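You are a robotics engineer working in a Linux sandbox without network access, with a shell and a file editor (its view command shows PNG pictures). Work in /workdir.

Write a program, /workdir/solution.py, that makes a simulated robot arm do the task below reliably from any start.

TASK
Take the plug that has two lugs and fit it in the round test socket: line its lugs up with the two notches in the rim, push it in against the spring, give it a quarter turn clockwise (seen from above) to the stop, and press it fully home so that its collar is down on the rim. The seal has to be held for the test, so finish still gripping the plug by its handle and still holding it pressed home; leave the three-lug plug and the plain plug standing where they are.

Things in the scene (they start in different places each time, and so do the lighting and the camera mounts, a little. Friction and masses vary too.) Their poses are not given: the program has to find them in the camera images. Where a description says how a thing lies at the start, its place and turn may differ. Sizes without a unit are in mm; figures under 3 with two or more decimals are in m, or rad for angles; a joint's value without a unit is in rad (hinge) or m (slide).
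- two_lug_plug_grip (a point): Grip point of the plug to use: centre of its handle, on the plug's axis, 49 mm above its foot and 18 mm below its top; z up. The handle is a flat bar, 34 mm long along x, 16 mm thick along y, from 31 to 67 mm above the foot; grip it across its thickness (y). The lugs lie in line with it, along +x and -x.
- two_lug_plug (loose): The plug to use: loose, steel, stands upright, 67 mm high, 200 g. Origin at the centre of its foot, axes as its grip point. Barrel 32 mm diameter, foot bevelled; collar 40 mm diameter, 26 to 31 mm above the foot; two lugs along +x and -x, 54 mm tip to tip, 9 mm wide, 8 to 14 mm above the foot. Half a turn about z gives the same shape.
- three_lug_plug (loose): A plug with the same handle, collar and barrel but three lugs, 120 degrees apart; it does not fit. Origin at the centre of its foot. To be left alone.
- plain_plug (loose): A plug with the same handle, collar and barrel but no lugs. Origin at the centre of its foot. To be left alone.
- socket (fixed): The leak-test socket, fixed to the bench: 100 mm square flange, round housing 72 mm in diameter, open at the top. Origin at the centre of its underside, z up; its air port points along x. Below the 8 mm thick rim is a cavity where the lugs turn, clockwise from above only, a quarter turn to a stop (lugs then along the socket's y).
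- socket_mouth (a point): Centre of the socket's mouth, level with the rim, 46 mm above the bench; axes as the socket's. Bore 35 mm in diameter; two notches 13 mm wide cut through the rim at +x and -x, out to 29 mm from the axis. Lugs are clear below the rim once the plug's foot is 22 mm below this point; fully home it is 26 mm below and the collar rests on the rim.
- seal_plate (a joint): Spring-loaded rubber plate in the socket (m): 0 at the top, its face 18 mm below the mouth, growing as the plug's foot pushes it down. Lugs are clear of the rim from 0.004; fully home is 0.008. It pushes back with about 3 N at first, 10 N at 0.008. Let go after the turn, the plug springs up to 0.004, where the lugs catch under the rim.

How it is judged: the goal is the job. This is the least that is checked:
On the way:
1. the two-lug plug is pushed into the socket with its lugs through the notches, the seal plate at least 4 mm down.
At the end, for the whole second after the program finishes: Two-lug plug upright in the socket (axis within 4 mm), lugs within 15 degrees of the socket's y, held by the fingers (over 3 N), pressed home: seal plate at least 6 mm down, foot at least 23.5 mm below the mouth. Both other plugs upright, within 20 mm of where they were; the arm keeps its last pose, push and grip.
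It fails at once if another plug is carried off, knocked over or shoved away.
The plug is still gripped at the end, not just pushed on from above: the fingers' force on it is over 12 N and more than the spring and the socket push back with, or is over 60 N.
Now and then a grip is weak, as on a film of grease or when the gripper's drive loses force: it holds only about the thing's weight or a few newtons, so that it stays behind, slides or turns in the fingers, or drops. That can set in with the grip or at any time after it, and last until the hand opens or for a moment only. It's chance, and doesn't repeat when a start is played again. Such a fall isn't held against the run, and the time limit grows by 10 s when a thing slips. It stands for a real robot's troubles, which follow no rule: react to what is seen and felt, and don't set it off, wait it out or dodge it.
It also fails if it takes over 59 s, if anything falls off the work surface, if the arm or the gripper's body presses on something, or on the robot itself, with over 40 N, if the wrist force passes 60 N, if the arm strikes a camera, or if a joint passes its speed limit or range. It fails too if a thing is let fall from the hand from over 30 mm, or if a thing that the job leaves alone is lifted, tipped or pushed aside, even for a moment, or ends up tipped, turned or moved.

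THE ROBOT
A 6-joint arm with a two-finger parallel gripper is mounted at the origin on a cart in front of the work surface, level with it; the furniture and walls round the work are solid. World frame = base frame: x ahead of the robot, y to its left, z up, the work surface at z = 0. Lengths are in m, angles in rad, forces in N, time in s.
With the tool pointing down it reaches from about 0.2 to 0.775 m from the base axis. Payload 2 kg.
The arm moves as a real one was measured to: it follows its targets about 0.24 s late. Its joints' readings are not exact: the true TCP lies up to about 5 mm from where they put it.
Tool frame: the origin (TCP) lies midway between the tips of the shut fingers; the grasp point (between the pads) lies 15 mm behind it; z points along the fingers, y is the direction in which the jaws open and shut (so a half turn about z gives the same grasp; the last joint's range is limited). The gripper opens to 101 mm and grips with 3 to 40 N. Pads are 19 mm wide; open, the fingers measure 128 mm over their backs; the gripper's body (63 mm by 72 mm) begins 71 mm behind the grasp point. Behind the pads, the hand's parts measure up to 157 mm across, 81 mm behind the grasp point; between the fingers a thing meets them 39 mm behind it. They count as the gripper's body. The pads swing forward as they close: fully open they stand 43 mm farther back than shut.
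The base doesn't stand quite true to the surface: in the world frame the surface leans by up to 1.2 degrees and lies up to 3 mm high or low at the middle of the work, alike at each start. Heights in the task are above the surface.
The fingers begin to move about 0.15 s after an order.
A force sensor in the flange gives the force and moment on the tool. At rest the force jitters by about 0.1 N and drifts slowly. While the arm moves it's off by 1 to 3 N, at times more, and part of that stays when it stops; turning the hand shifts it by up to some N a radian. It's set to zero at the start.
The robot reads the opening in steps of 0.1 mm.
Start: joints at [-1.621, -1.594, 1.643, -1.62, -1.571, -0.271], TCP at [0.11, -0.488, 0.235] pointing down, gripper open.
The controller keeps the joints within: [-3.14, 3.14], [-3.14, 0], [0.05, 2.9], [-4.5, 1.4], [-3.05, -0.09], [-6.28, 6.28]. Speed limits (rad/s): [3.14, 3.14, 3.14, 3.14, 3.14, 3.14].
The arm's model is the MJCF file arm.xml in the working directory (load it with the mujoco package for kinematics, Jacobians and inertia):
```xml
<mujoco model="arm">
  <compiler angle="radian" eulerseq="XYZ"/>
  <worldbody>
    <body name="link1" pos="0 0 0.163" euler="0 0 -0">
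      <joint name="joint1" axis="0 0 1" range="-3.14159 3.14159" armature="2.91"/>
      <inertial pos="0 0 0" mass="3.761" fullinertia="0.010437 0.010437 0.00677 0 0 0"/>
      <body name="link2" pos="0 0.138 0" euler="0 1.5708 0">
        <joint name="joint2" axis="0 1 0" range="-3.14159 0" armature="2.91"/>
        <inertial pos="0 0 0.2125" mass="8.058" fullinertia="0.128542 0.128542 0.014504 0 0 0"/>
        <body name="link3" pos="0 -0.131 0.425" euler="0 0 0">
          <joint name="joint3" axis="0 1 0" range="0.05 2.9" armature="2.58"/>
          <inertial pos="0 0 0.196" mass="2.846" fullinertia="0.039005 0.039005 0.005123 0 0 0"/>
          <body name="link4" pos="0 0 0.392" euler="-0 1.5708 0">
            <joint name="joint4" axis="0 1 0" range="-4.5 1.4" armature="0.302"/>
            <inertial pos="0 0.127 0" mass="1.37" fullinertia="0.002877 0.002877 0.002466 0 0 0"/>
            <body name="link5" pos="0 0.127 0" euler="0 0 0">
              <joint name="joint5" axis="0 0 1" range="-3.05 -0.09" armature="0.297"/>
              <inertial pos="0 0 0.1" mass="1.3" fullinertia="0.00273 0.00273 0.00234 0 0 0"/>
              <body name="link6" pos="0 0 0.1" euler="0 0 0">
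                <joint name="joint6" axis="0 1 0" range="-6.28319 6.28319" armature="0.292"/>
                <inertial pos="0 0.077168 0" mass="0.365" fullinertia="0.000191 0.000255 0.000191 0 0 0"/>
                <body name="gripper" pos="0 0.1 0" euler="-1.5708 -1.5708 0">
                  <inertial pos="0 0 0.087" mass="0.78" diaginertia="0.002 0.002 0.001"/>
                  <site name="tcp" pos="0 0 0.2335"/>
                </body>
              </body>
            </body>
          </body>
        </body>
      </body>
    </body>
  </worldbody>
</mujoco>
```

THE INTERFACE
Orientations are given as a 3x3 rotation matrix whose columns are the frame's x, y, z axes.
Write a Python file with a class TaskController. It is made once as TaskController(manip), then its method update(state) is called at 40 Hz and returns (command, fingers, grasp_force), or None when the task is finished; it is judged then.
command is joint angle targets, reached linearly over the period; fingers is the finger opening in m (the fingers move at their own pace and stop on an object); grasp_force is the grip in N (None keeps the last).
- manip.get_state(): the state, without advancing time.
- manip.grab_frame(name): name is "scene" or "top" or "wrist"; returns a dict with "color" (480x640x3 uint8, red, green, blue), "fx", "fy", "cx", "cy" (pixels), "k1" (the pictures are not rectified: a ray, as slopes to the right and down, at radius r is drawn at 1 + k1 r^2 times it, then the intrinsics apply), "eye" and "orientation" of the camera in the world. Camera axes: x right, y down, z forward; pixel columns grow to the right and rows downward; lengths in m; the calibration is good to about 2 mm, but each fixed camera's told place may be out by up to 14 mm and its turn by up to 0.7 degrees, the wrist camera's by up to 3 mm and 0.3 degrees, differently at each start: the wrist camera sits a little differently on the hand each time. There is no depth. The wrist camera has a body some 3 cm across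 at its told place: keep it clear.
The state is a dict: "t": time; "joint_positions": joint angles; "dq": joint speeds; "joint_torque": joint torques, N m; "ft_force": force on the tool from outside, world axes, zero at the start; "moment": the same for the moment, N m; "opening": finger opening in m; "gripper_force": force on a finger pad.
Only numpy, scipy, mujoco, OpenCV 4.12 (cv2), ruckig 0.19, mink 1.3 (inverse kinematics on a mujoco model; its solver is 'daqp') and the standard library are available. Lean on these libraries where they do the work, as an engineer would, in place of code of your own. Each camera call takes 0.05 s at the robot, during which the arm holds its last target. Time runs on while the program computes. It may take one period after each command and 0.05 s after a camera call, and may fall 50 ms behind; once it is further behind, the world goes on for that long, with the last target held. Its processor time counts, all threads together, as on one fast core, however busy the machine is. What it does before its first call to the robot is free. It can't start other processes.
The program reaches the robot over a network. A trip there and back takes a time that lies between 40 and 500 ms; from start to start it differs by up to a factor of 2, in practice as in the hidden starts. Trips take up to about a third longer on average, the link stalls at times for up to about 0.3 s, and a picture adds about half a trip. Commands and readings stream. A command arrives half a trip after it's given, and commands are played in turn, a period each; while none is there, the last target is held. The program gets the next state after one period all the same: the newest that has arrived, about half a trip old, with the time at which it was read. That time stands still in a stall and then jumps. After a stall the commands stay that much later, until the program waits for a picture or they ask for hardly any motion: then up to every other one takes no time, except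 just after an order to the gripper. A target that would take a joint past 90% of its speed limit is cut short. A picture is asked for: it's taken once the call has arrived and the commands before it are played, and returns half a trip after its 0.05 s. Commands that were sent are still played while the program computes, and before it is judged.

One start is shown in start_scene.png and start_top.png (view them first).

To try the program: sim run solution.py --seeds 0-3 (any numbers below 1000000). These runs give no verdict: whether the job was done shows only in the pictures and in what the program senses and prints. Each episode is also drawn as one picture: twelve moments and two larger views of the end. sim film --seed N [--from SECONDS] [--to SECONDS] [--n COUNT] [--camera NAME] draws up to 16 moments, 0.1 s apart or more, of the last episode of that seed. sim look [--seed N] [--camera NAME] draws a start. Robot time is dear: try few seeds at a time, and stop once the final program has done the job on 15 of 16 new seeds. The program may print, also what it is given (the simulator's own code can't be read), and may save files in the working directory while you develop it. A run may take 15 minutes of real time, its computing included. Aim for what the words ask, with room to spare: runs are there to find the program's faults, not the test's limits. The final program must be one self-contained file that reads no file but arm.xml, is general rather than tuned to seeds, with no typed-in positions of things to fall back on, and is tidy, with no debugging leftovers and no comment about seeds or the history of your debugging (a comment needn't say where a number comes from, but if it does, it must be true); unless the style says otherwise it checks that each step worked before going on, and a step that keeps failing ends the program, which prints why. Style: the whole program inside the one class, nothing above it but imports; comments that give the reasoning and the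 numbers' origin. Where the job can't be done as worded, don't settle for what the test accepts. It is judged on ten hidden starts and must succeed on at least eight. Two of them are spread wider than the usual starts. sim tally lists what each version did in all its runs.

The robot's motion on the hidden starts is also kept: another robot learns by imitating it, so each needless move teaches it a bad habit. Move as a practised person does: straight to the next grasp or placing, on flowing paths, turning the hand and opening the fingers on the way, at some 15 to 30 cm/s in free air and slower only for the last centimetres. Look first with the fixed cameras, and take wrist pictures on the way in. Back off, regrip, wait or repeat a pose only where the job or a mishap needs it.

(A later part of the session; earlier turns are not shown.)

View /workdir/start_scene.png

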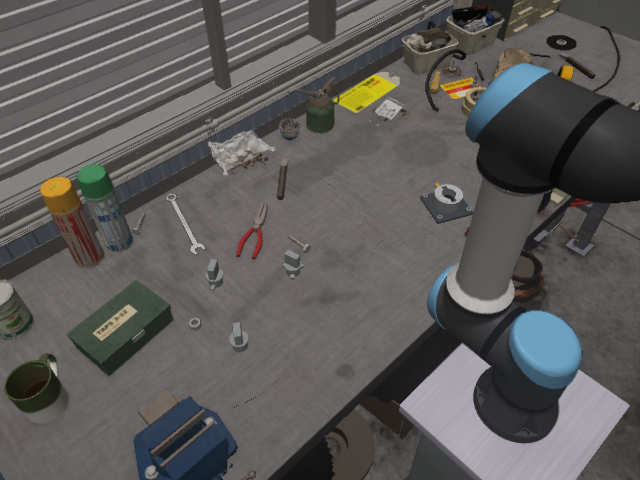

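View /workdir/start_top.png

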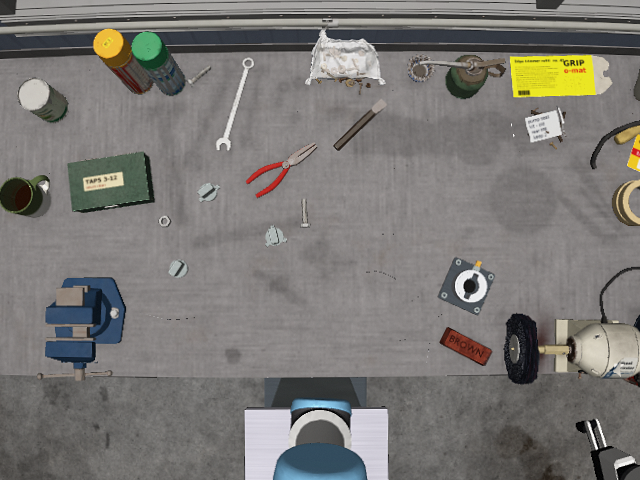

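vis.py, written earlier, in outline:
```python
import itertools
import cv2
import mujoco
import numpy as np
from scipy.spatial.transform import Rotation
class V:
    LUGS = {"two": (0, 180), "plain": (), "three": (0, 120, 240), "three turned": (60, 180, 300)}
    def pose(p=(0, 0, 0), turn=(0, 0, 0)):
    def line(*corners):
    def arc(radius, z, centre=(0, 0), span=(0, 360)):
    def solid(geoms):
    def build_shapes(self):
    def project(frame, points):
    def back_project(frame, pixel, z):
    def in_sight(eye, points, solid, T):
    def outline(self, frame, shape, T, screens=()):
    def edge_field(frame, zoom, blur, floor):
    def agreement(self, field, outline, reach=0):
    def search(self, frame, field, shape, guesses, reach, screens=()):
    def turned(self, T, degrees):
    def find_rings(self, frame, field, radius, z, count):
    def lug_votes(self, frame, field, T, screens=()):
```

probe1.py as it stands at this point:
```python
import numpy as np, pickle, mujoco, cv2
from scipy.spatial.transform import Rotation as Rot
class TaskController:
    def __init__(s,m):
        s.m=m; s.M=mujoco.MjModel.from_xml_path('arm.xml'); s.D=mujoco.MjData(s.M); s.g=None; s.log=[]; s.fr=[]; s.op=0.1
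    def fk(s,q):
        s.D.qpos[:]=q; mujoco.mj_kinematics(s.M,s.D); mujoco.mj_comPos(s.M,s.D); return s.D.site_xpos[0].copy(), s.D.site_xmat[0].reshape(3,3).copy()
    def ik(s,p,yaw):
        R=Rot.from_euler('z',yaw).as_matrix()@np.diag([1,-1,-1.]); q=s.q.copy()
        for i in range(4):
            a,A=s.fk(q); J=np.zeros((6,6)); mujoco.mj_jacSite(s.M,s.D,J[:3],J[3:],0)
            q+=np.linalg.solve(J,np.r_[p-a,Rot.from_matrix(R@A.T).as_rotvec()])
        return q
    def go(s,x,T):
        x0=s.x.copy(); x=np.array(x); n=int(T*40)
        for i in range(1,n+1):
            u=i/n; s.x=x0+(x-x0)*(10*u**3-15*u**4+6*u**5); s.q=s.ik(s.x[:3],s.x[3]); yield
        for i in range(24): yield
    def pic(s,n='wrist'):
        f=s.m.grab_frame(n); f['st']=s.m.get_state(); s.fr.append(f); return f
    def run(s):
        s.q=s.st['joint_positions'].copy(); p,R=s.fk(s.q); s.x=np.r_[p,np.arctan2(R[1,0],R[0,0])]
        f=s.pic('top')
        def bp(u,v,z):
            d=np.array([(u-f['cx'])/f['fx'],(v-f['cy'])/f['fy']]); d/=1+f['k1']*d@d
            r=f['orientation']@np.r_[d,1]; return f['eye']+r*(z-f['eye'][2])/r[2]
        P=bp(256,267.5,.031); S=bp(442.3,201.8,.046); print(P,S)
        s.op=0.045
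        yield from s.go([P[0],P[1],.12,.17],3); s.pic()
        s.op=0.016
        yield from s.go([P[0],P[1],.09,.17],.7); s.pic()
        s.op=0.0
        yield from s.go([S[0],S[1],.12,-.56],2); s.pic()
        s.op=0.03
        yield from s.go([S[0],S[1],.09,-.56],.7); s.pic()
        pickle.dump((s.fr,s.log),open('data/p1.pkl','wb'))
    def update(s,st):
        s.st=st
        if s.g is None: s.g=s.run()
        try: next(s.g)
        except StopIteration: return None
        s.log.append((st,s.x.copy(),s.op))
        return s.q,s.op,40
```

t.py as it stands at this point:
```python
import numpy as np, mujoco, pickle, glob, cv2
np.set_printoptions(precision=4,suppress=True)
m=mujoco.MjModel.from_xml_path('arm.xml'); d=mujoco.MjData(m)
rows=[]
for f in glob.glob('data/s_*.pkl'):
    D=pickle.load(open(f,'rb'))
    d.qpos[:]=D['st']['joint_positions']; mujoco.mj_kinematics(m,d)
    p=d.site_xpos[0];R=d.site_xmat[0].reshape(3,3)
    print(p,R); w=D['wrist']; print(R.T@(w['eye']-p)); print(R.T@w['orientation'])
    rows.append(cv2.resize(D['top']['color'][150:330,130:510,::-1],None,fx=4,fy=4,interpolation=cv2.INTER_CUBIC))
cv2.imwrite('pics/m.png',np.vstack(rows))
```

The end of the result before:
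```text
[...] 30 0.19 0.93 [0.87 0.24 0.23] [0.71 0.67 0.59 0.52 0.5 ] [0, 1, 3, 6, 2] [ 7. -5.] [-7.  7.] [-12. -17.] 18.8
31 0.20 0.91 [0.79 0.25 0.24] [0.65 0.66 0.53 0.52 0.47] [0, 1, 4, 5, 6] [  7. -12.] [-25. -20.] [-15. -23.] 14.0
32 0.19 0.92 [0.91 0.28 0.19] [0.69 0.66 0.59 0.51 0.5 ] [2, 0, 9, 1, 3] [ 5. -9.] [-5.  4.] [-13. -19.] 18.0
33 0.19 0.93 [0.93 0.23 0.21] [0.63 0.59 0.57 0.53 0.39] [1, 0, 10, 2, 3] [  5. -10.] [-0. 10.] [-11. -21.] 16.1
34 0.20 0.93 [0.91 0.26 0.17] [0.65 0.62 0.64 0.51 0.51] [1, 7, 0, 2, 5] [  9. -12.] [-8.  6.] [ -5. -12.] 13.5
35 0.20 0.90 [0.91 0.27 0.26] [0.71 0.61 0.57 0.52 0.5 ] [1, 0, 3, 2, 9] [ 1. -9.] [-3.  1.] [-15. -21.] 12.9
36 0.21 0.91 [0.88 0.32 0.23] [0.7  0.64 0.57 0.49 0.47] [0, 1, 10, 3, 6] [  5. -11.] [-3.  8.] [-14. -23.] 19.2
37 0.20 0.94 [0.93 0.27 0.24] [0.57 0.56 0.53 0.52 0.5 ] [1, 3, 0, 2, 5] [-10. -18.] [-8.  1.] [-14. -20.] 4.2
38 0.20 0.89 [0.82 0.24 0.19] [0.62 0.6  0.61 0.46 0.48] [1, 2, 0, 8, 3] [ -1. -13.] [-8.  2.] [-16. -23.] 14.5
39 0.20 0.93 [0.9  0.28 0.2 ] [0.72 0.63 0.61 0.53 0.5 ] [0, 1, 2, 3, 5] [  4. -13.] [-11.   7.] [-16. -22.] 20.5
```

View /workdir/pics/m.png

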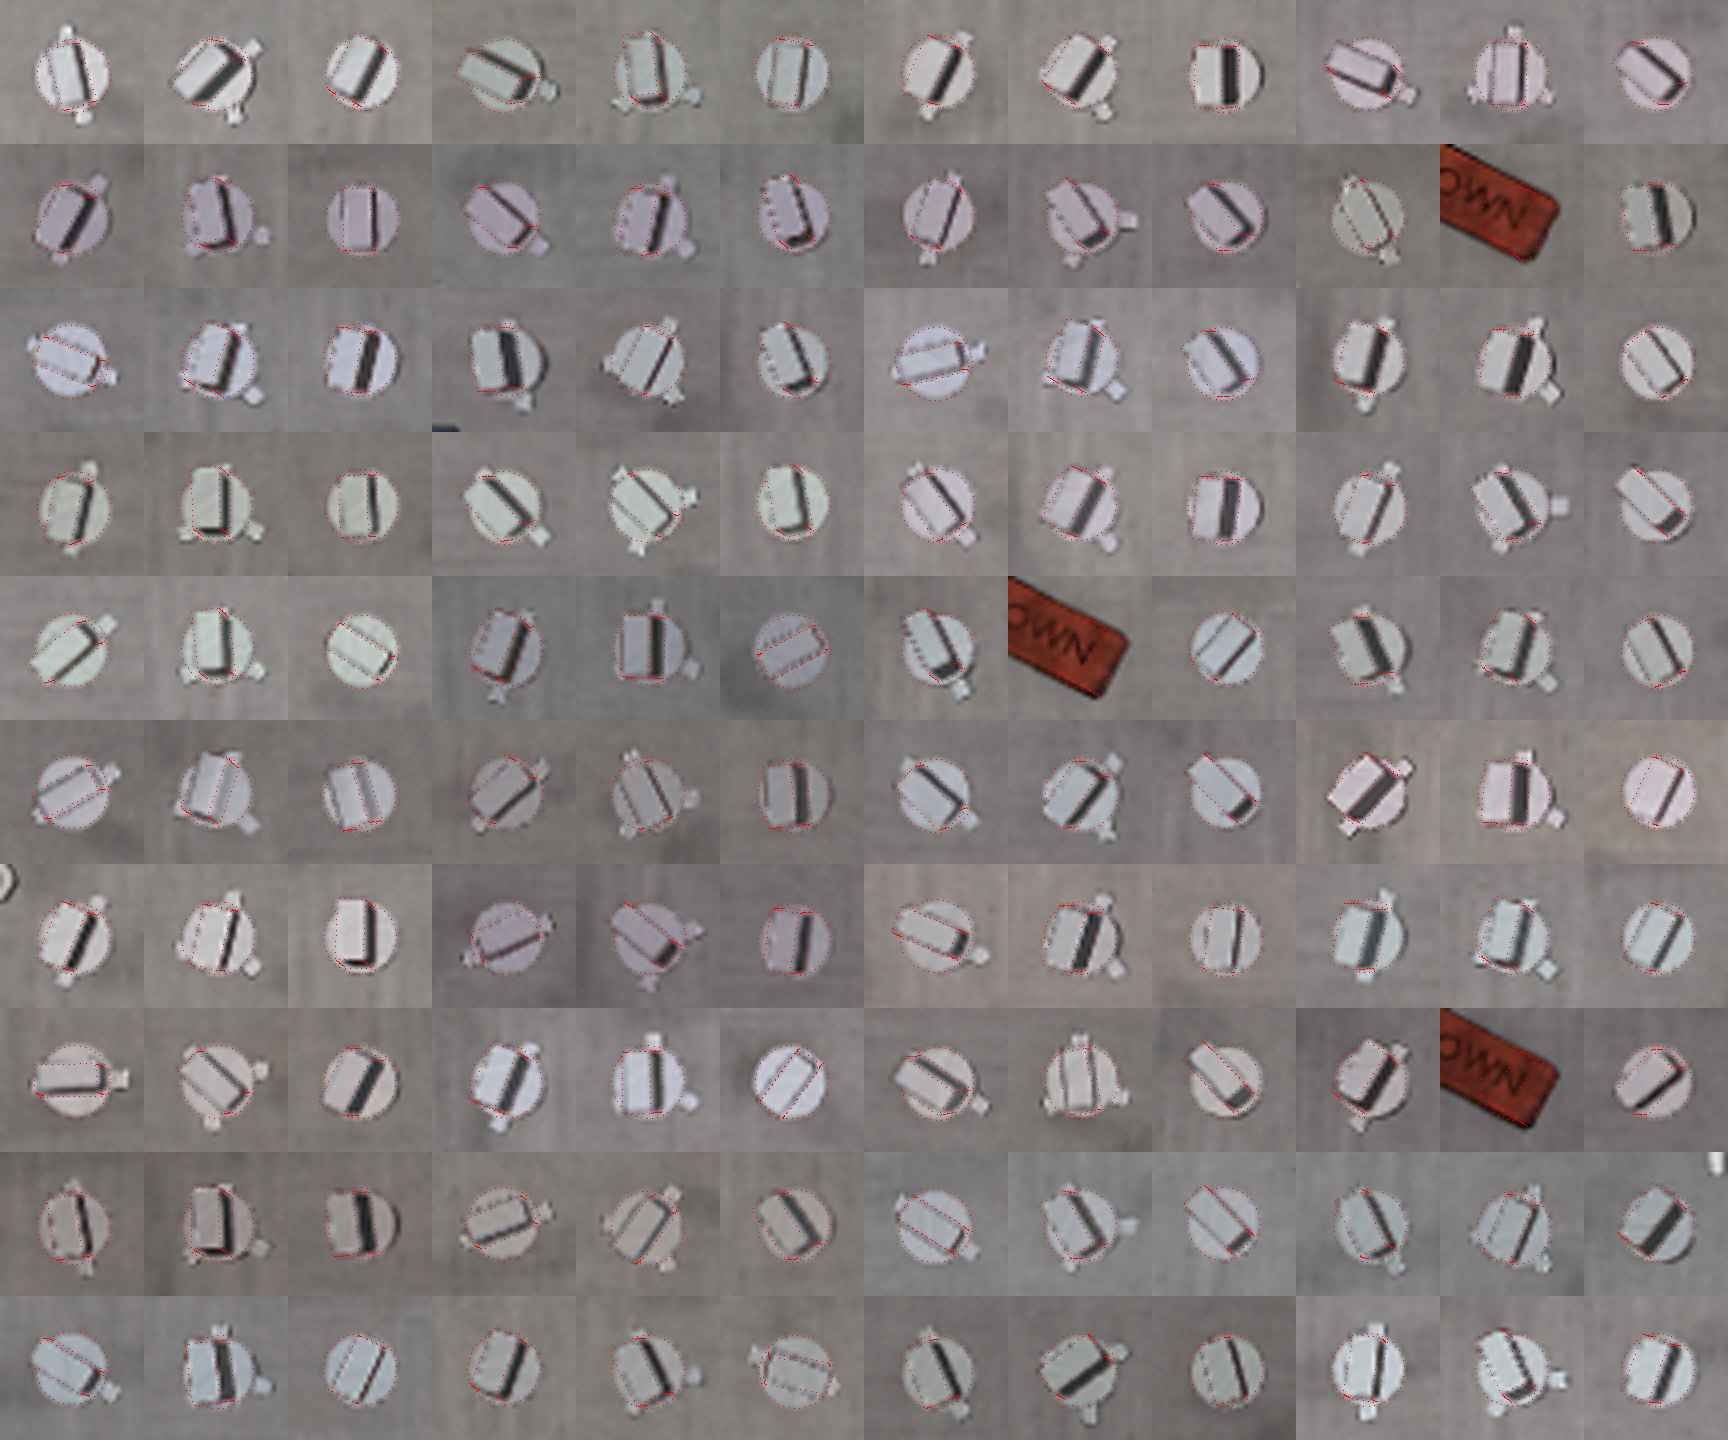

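```bash
cd /workdir; cat >> vis.py <<'E'

    @staticmethod
    def edge_offsets(frame, pixels, normals, reach):
        steps = np.arange(-reach - 0.75, reach + 0.76, 0.25)
        at = (pixels[:, None] + steps[None, :, None] * normals[:, None]).astype(np.float32)
        side = (normals[:, None, ::-1] * (1, -1)).astype(np.float32)
        profile = sum(cv2.remap(frame["color"], at + k * side, None, cv2.INTER_CUBIC, borderMode=cv2.BORDER_REPLICATE).astype(float) for k in (-1, 0, 1)) / 3
        slope = np.sqrt(((profile[:, 4:] - profile[:, :-4]) ** 2).mean(2))
        before, here, after = slope[:, :-2], slope[:, 1:-1], slope[:, 2:]
        merit = ((here >= before) & (here > after)) * here / (here + 15) * np.exp(-(steps[3:-3] / reach) ** 2)
        pick = np.arange(len(pixels)), merit.argmax(1)
        bend = np.maximum(2 * here[pick] - before[pick] - after[pick], 1e-6)
        offset = steps[3:-3][pick[1]] + 0.25 * np.clip((after[pick] - before[pick]) / (2 * bend), -1, 1)
        return offset, (merit[pick] > 0) * here[pick] ** 2 / (here[pick] ** 2 + 8 ** 2)

    def refine(self, frame, shape, guess, doubt, screens=()):
        x, doubt = np.zeros(6), np.array(doubt)
        T = guess
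        for reach in (4, 3, 2, 2, 1.5, 1.5):
            points, pixels, normals, length = self.outline(frame, shape, T, screens)
            offset, weight = self.edge_offsets(frame, pixels, normals, reach)
            axes = T[:3, :3].T
            moves = [*axes, *(np.cross(a, points - T[:3, 3]) for a in axes)]
            J = np.transpose([((self.project(frame, points + 1e-5 * m) - pixels) * normals).sum(1) / 1e-5 for m in moves])
            step = np.zeros(6)
            for _ in range(4):
                w = weight * np.minimum(length / 2, 1) / (1 + ((offset - J @ step) / (0.25 * reach)) ** 2) / 0.4 ** 2
                step = np.linalg.solve(J.T @ (J * w[:, None]) + np.diag(doubt ** -2.0), J.T @ (w * offset) - x / doubt ** 2)
            x += step
            T = T @ self.pose(step[:3], step[3:])
        return T, np.mean((np.abs(offset) < 1) & (weight > 0.2))
E
cat > t_w.py <<'E'
from vis import *
import pickle,time,sys
from scipy.optimize import least_squares
cv2.setNumThreads(1)
np.set_printoptions(precision=2,suppress=True,linewidth=200)
v=V(); v.build_shapes()
fr,log=pickle.load(open('data/p1.pkl','rb'))
ss,S,P,votes,SS=v.survey(fr[0])
P=max(zip(P,votes),key=lambda a:a[1][0]-a[1][1])[0][1]
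def show(f,pix,c):
    c=np.array(c); im=cv2.resize(f['color'][c[1]:c[1]+180,c[0]:c[0]+180,::-1],None,fx=4.5,fy=4.5,interpolation=cv2.INTER_CUBIC)
    for u in pix: cv2.circle(im,tuple(((u-c+.5)*4.5-.5).round().astype(int).tolist()),1,(0,0,255))
    return im
tiles=[];Ts=[]
for f,sh,T in zip(fr[1:],[v.plug]*2+[v.socket]*2,[P,P,S,S]):
    t=time.process_time()
    sc,T=v.search(f,v.edge_field(f,.5,.7,3),sh,v.turned(T,range(-12,13,6)),50)
    T,q=v.refine(f,sh,T,[.02,.02,.02,.01,.01,.2]); Ts.append(T)
    print(time.process_time()-t,sc,q,T[:3,3]*1000,np.degrees(Rotation.from_matrix(T[:3,:3]).as_euler('zxy')))
    tiles.append(show(f,v.outline(f,sh,T)[1],(210,130)))
cv2.imwrite('pics/m.png',np.vstack([np.hstack(tiles[:2]),np.hstack(tiles[2:])]))
m=mujoco.MjModel.from_xml_path('arm.xml'); d=mujoco.MjData(m)
for f in fr[1:]:
    d.qpos[:]=f['st']['joint_positions']; mujoco.mj_kinematics(m,d); p=d.site_xpos[0];R=d.site_xmat[0].reshape(3,3)
    g=dict(f,eye=R.T@(f['eye']-p),orientation=R.T@f['orientation']); w=f['st']['opening']*500
    print(g['eye']*1000,w*2)
    for s in (1,-1):
        for e in (v.line((9.5,s*w,-8),(9.5,s*w,-22)),v.line((9.5,s*(w+5),0),(9.5,s*(w+10),0))):
            px=v.project(g,e[:,:3]); a=v.project(g,e[:,:3]+.001*e[:,3:])-px; n=np.c_[-a[:,1],a[:,0]]/np.linalg.norm(a,axis=1)[:,None]
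            print(s,n[0],v.edge_offsets(g,px,n,9)[0])
E
python t_w.py
```

View /workdir/pics/m.png

```text
0.03561509800000007 0.7469051156643862 0.8858267716535433 [460.92 139.58  -0.83] [12.2   0.11  0.71]
0.0336383560000002 0.5245132902929754 0.6798418972332015 [460.92 139.53  -0.81] [12.09  0.07  0.71]
0.06590806100000002 0.7066409311537318 0.8155893536121673 [ 609.29 -267.71    5.78] [-33.58  -1.48  -2.44]
0.06417451900000004 0.6659050172704735 0.7607003891050583 [ 609.45 -267.94    6.11] [-33.48  -1.55  -2.4 ]
[  91.37   19.9  -172.08] 44.958
1 [-1.    0.03] [-2.38 -2.52 -2.52 -2.5  -2.45 -2.41 -2.38 -2.31 -2.27]
1 [-0.  1.] [8.09 8.08 8.08]
-1 [-0.9  -0.43] [-1.61  0.15  0.4   0.74 -7.72 -8.85 -6.69 -3.8  -4.02]
-1 [ 0. -1.] [-8.56 -8.76 -8.76]
[  91.39   19.87 -172.1 ] 16.002
1 [-0.99 -0.13] [-2.97 -3.03 -2.73 -2.75 -2.92 -3.   -3.2  -3.29 -3.03]
1 [-0.  1.] [3.18 3.18 3.18]
-1 [-0.95 -0.3 ] [-4.7  -5.33 -6.16 -6.67 -7.48 -7.99 -8.58 -9.06 -7.49]
-1 [ 0. -1.] [-3.66 -3.68 -3.69]
[  91.34   19.81 -172.06] -0.0
1 [-0.98 -0.22] [ 1.38  1.57 -3.52  5.16  1.6  -1.8   2.51  0.57  2.81]
1 [-0.  1.] [2.55 2.6  2.53]
-1 [-0.98 -0.22] [ 1.38  1.57 -3.52  5.16  1.6  -1.8   2.51  0.57  2.81]
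-1 [ 0. -1.] [-2.82 -2.87 -2.86]
[  91.39   19.86 -172.1 ] 29.971999999999998
1 [-1.   -0.06] [-2.44 -2.52 -2.6  -2.65 -2.7  -2.79 -2.92 -2.97 -3.  ]
1 [-0.  1.] [5.07 5.07 5.06]
-1 [-0.93 -0.36] [ 0.87 -5.5  -6.35 -7.08 -7.63 -8.31 -6.86 -1.56 -8.3 ]
-1 [ 0. -1.] [-5.23 -5.2  -5.2 ]
```

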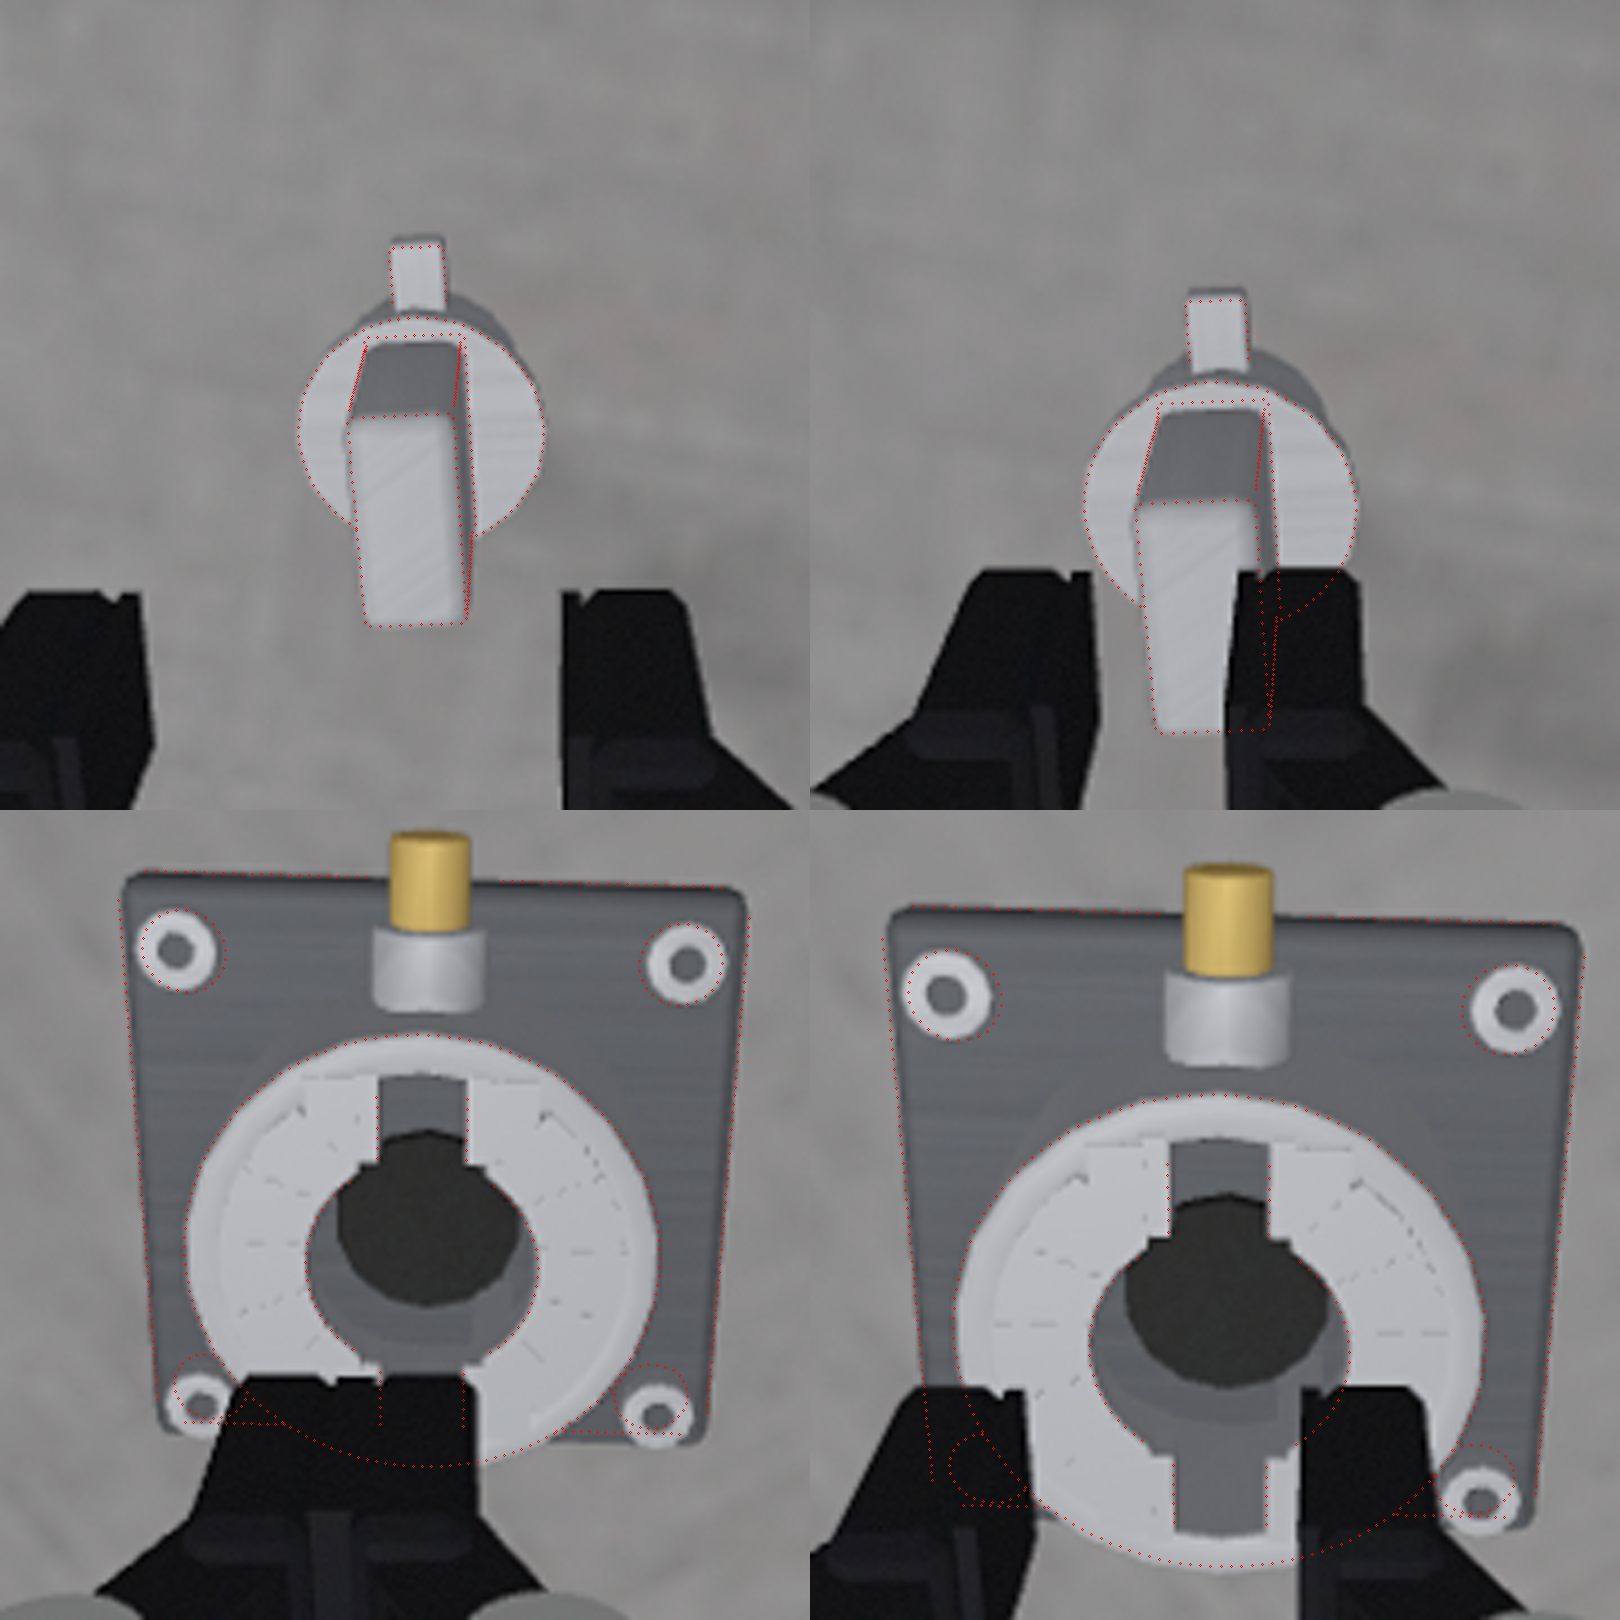

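```bash
cd /workdir; python - <<'E'
s=open('probe1.py').read()
a=s.index("        s.op=0.045"); b=s.index("        pickle.dump")
s=s[:a]+'''        s.op=0.045
        for k,(x,y,y0,sg) in enumerate([(.6093,-.2677,-2.1,1),(.461,.1395,2.6,-1)]):
            for i in range(4):
                yield from s.go([x,y,.12,y0+sg*i*1.57],1.4 if i else 2.5); s.pic()
            yield from s.go([x-.03*np.cos(s.x[3]),y-.03*np.sin(s.x[3]),.08,s.x[3]],.7); s.pic()
            yield from s.go([x,y,.2,s.x[3]],.9); s.pic()
'''+s[b:].replace('p1.pkl','p2.pkl')
s=s.replace("        s.op=0.045\n","        s.op=0.045\n        yield from s.go([.25,-.2,.235,-1.5],1.5)\n")
open('probe2.py','w').write(s)
E
sim run probe2.py --seeds 0
cat > t_b.py <<'E'
from vis import *
import pickle
from scipy.optimize import least_squares
np.set_printoptions(precision=2,suppress=True,linewidth=200)
v=V(); v.build_shapes()
fr=pickle.load(open('data/p2.pkl','rb'))[0][1:]
m=mujoco.MjModel.from_xml_path('arm.xml'); d=mujoco.MjData(m)
def cam(f):
    T=np.eye(4);T[:3,:3]=f['orientation'];T[:3,3]=f['eye'];return T
D=pickle.load(open('data/s_103938338.pkl','rb'))
d.qpos[:]=D['st']['joint_positions']; mujoco.mj_kinematics(m,d); T0=np.eye(4); T0[:3,3]=d.site_xpos[0];T0[:3,:3]=d.site_xmat[0].reshape(3,3)
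M=np.linalg.inv(T0)@cam(D['wrist'])
tools=[cam(f)@np.linalg.inv(M) for f in fr]
hand=v.solid('<geom type="box" size=".012 .012 .03" pos="0 .033 -.03"/><geom type="box" size=".012 .012 .03" pos="0 -.033 -.03"/><geom type="box" size=".02 .08 .03" pos="0 0 -.065"/>')
names=dict(ringr=36,ringz=43,bore=17.5,notch=6.5,bolt=40,boltr=6,boltz=11,fl=49.5,flz=8,hx=16.5,hy=7.5,hz=66.5,bx=17,by=8,bz=33,cr=20,lx=27,ly=4.5,vx=16.3,vy=7.3)
def circ(r,z,n,c=(0,0),sp=(0,360)):
    a=np.radians(sp[0]+(sp[1]-sp[0])*(np.arange(n)+.5)/n); return np.c_[(np.c_[r*np.cos(a),r*np.sin(a),0*a]+(*c,z))/1000,-np.sin(a),np.cos(a),0*a]
def ln(a,b,n):
    a=np.array(a,float);b=np.array(b,float); return np.c_[np.linspace(a,b,n)/1000,np.tile((b-a)/np.linalg.norm(b-a),(n,1))]
def shapes(p):
    p=type('o',(),dict(zip(names,p)))
    S=[circ(p.ringr,p.ringz,150),circ(p.bore,46,25,sp=(40,140)),circ(p.bore,46,25,sp=(220,320))];P=[circ(p.cr,31,80)]
    for a,b in itertools.product((1,-1),repeat=2):
        S+=[ln((18*a,p.notch*b,46),(27*a,p.notch*b,46),7),circ(p.boltr,p.boltz,24,(p.bolt*a,p.bolt*b)),ln((p.fl*a,12*b,p.flz),(p.fl*a,30*b,p.flz),15),ln((0,p.fl*b,p.flz),(30*a,p.fl*b,p.flz),20)]
        P+=[ln((0,p.hy*b,p.hz),(13*a,p.hy*b,p.hz),9),ln((p.hx*a,0,p.hz),(p.hx*a,5*b,p.hz),4),ln((0,p.by*b,p.bz),(13*a,p.by*b,p.bz),9),ln((p.bx*a,0,p.bz),(p.bx*a,5*b,p.bz),4),ln((p.vx*a,p.vy*b,36),(p.vx*a,p.vy*b,62),8),ln((18*a,p.ly*b,14),(26*a,p.ly*b,14),6),ln((p.lx*a,0,14),(p.lx*a,3.5*b,14),3)]
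    return np.vstack(S),np.vstack(P)
def unpack(x):
    Mt=v.pose(x[:3]/1000)@M@v.pose(turn=x[3:6]/1000)
    S=v.pose(np.array([.6093,-.2677,.003])+x[6:9]/1000,(0,0,-.585))@v.pose(turn=x[9:12]/1000)
    P=v.pose(np.array([.461,.1395,0])+x[12:15]/1000,(0,0,.211))@v.pose(turn=x[15:18]/1000)
    return Mt,S,P
psol=v.solid('<geom type="cylinder" size=".0158 .013" pos="0 0 .013"/><geom type="cylinder" size=".0199 .0024" pos="0 0 .0285"/><geom type="box" size=".0158 .0068 .017" pos="0 0 .0485"/>')
def views(x):
    Mt,S,P=unpack(x); sh=shapes(x[19:])
    for i,f in enumerate(fr):
        C=tools[i]@Mt; g=dict(f,eye=C[:3,3],orientation=C[:3,:3],fx=f['fx']*(1+x[18]/1000),fy=f['fy']*(1+x[18]/1000))
        T,e,sol=(S,sh[0],v.solid('<geom type="cylinder" size=".035 .02" pos="0 0 .02"/>') if 0 else ssol) if i<6 else (P,sh[1],psol)
        yield g,e[:,:3]@T[:3,:3].T+T[:3,3],e[:,3:]@T[:3,:3].T,sol,T,tools[i]
ssol=v.solid('<geom type="cylinder" size=".0355 .02" pos="0 0 .02"/>')
x=np.r_[np.zeros(19),list(names.values())]; x0=x.copy()
sig=np.r_[[3]*3,[4]*3,[30]*12,5,[3]*len(names)]
for reach in (6,5,4,3,2,1.5,1.5):
    obs=[];tiles=[]
    for g,p,t,sol,T,H in views(x):
        ok=v.in_sight(g['eye'],p,sol,T)&v.in_sight(g['eye'],p,hand,H)
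        px=v.project(g,p); a=v.project(g,p+.001*t)-px; n=np.c_[-a[:,1],a[:,0]]/np.linalg.norm(a,axis=1)[:,None]
        o,w=v.edge_offsets(g,px,n,reach); obs.append((px+o[:,None]*n,n,w*ok))
        c=px.mean(0).astype(int)-80; im=cv2.resize(g['color'][c[1]:c[1]+160,c[0]:c[0]+160,::-1],None,fx=3,fy=3,interpolation=cv2.INTER_CUBIC)
        for u in px[ok]: cv2.circle(im,tuple(((u-c+.5)*3-.5).round().astype(int).tolist()),0,(0,0,255))
        tiles.append(im)
    def res(x): return np.r_[np.concatenate([((v.project(a[0],a[1])-u)*n).sum(1)*w for a,(u,n,w) in zip(views(x),obs)]),.4*(x-x0)/sig]
    r=least_squares(res,x,loss='cauchy',f_scale=reach/4,max_nfev=12); x=r.x; print(reach,r.cost,np.median(np.abs(r.fun[r.fun!=0])))
print('mount',x[:6],'f',x[18]);print(dict(zip(names,x[19:].round(2).tolist())))
Mt,S,P=unpack(x); print(S[:3,3]*1000,np.degrees(S[:3,2]),P[:3,3]*1000,np.degrees(P[:3,2]))
cv2.imwrite('pics/m.png',np.vstack([np.hstack(tiles[i:i+4]) for i in (0,4,8)]))
np.save('data/Mt.npy',Mt)
E
python t_b.py
```

View /workdir/pics/m.png

```text
seed 0: ran (29.81 s, 0.06 s of it while the program computed)
  peaks (forces smoothed over 0.04 s; joint_speed as a share of its limit): {'wrist_N': 0.82, 'joint_speed': 0.62}
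  printed:
    [0.47274577 0.14433765 0.031     ] [ 0.61589585 -0.26700579  0.046     ]
seed 0 drawn, picture: /workdir/pics/film_4_0.png
1 run
6 1386.8737005022012 0.2643334386662226
5 510.38573481798926 0.19898428788137176
4 351.5180131384391 0.1943757840850004
3 266.0206997166611 0.1845100480146166
2 153.15564433002476 0.16666259084097718
1.5 98.9819395321466 0.15271224958567198
1.5 95.72661897459476 0.14653359702415664
mount [ 2.03 -2.34  0.19 -1.42  6.05  0.98] f 0.39591666157507227
{'ringr': 35.45, 'ringz': 44.78, 'bore': 17.44, 'notch': 6.43, 'bolt': 40.99, 'boltr': 4.69, 'boltz': 9.8, 'fl': 50.3, 'flz': 6.21, 'hx': 17.64, 'hy': 7.66, 'hz': 64.59, 'bx': 20.2, 'by': 8.09, 'bz': 34.89, 'cr': 19.78, 'lx': 27.3, 'ly': 4.21, 'vx': 19.5, 'vy': 5.28}
[ 609.9  -267.21    6.05] [-0.37  0.32 57.29] [465.49 140.46   2.55] [-2.15  0.02 57.26]
```

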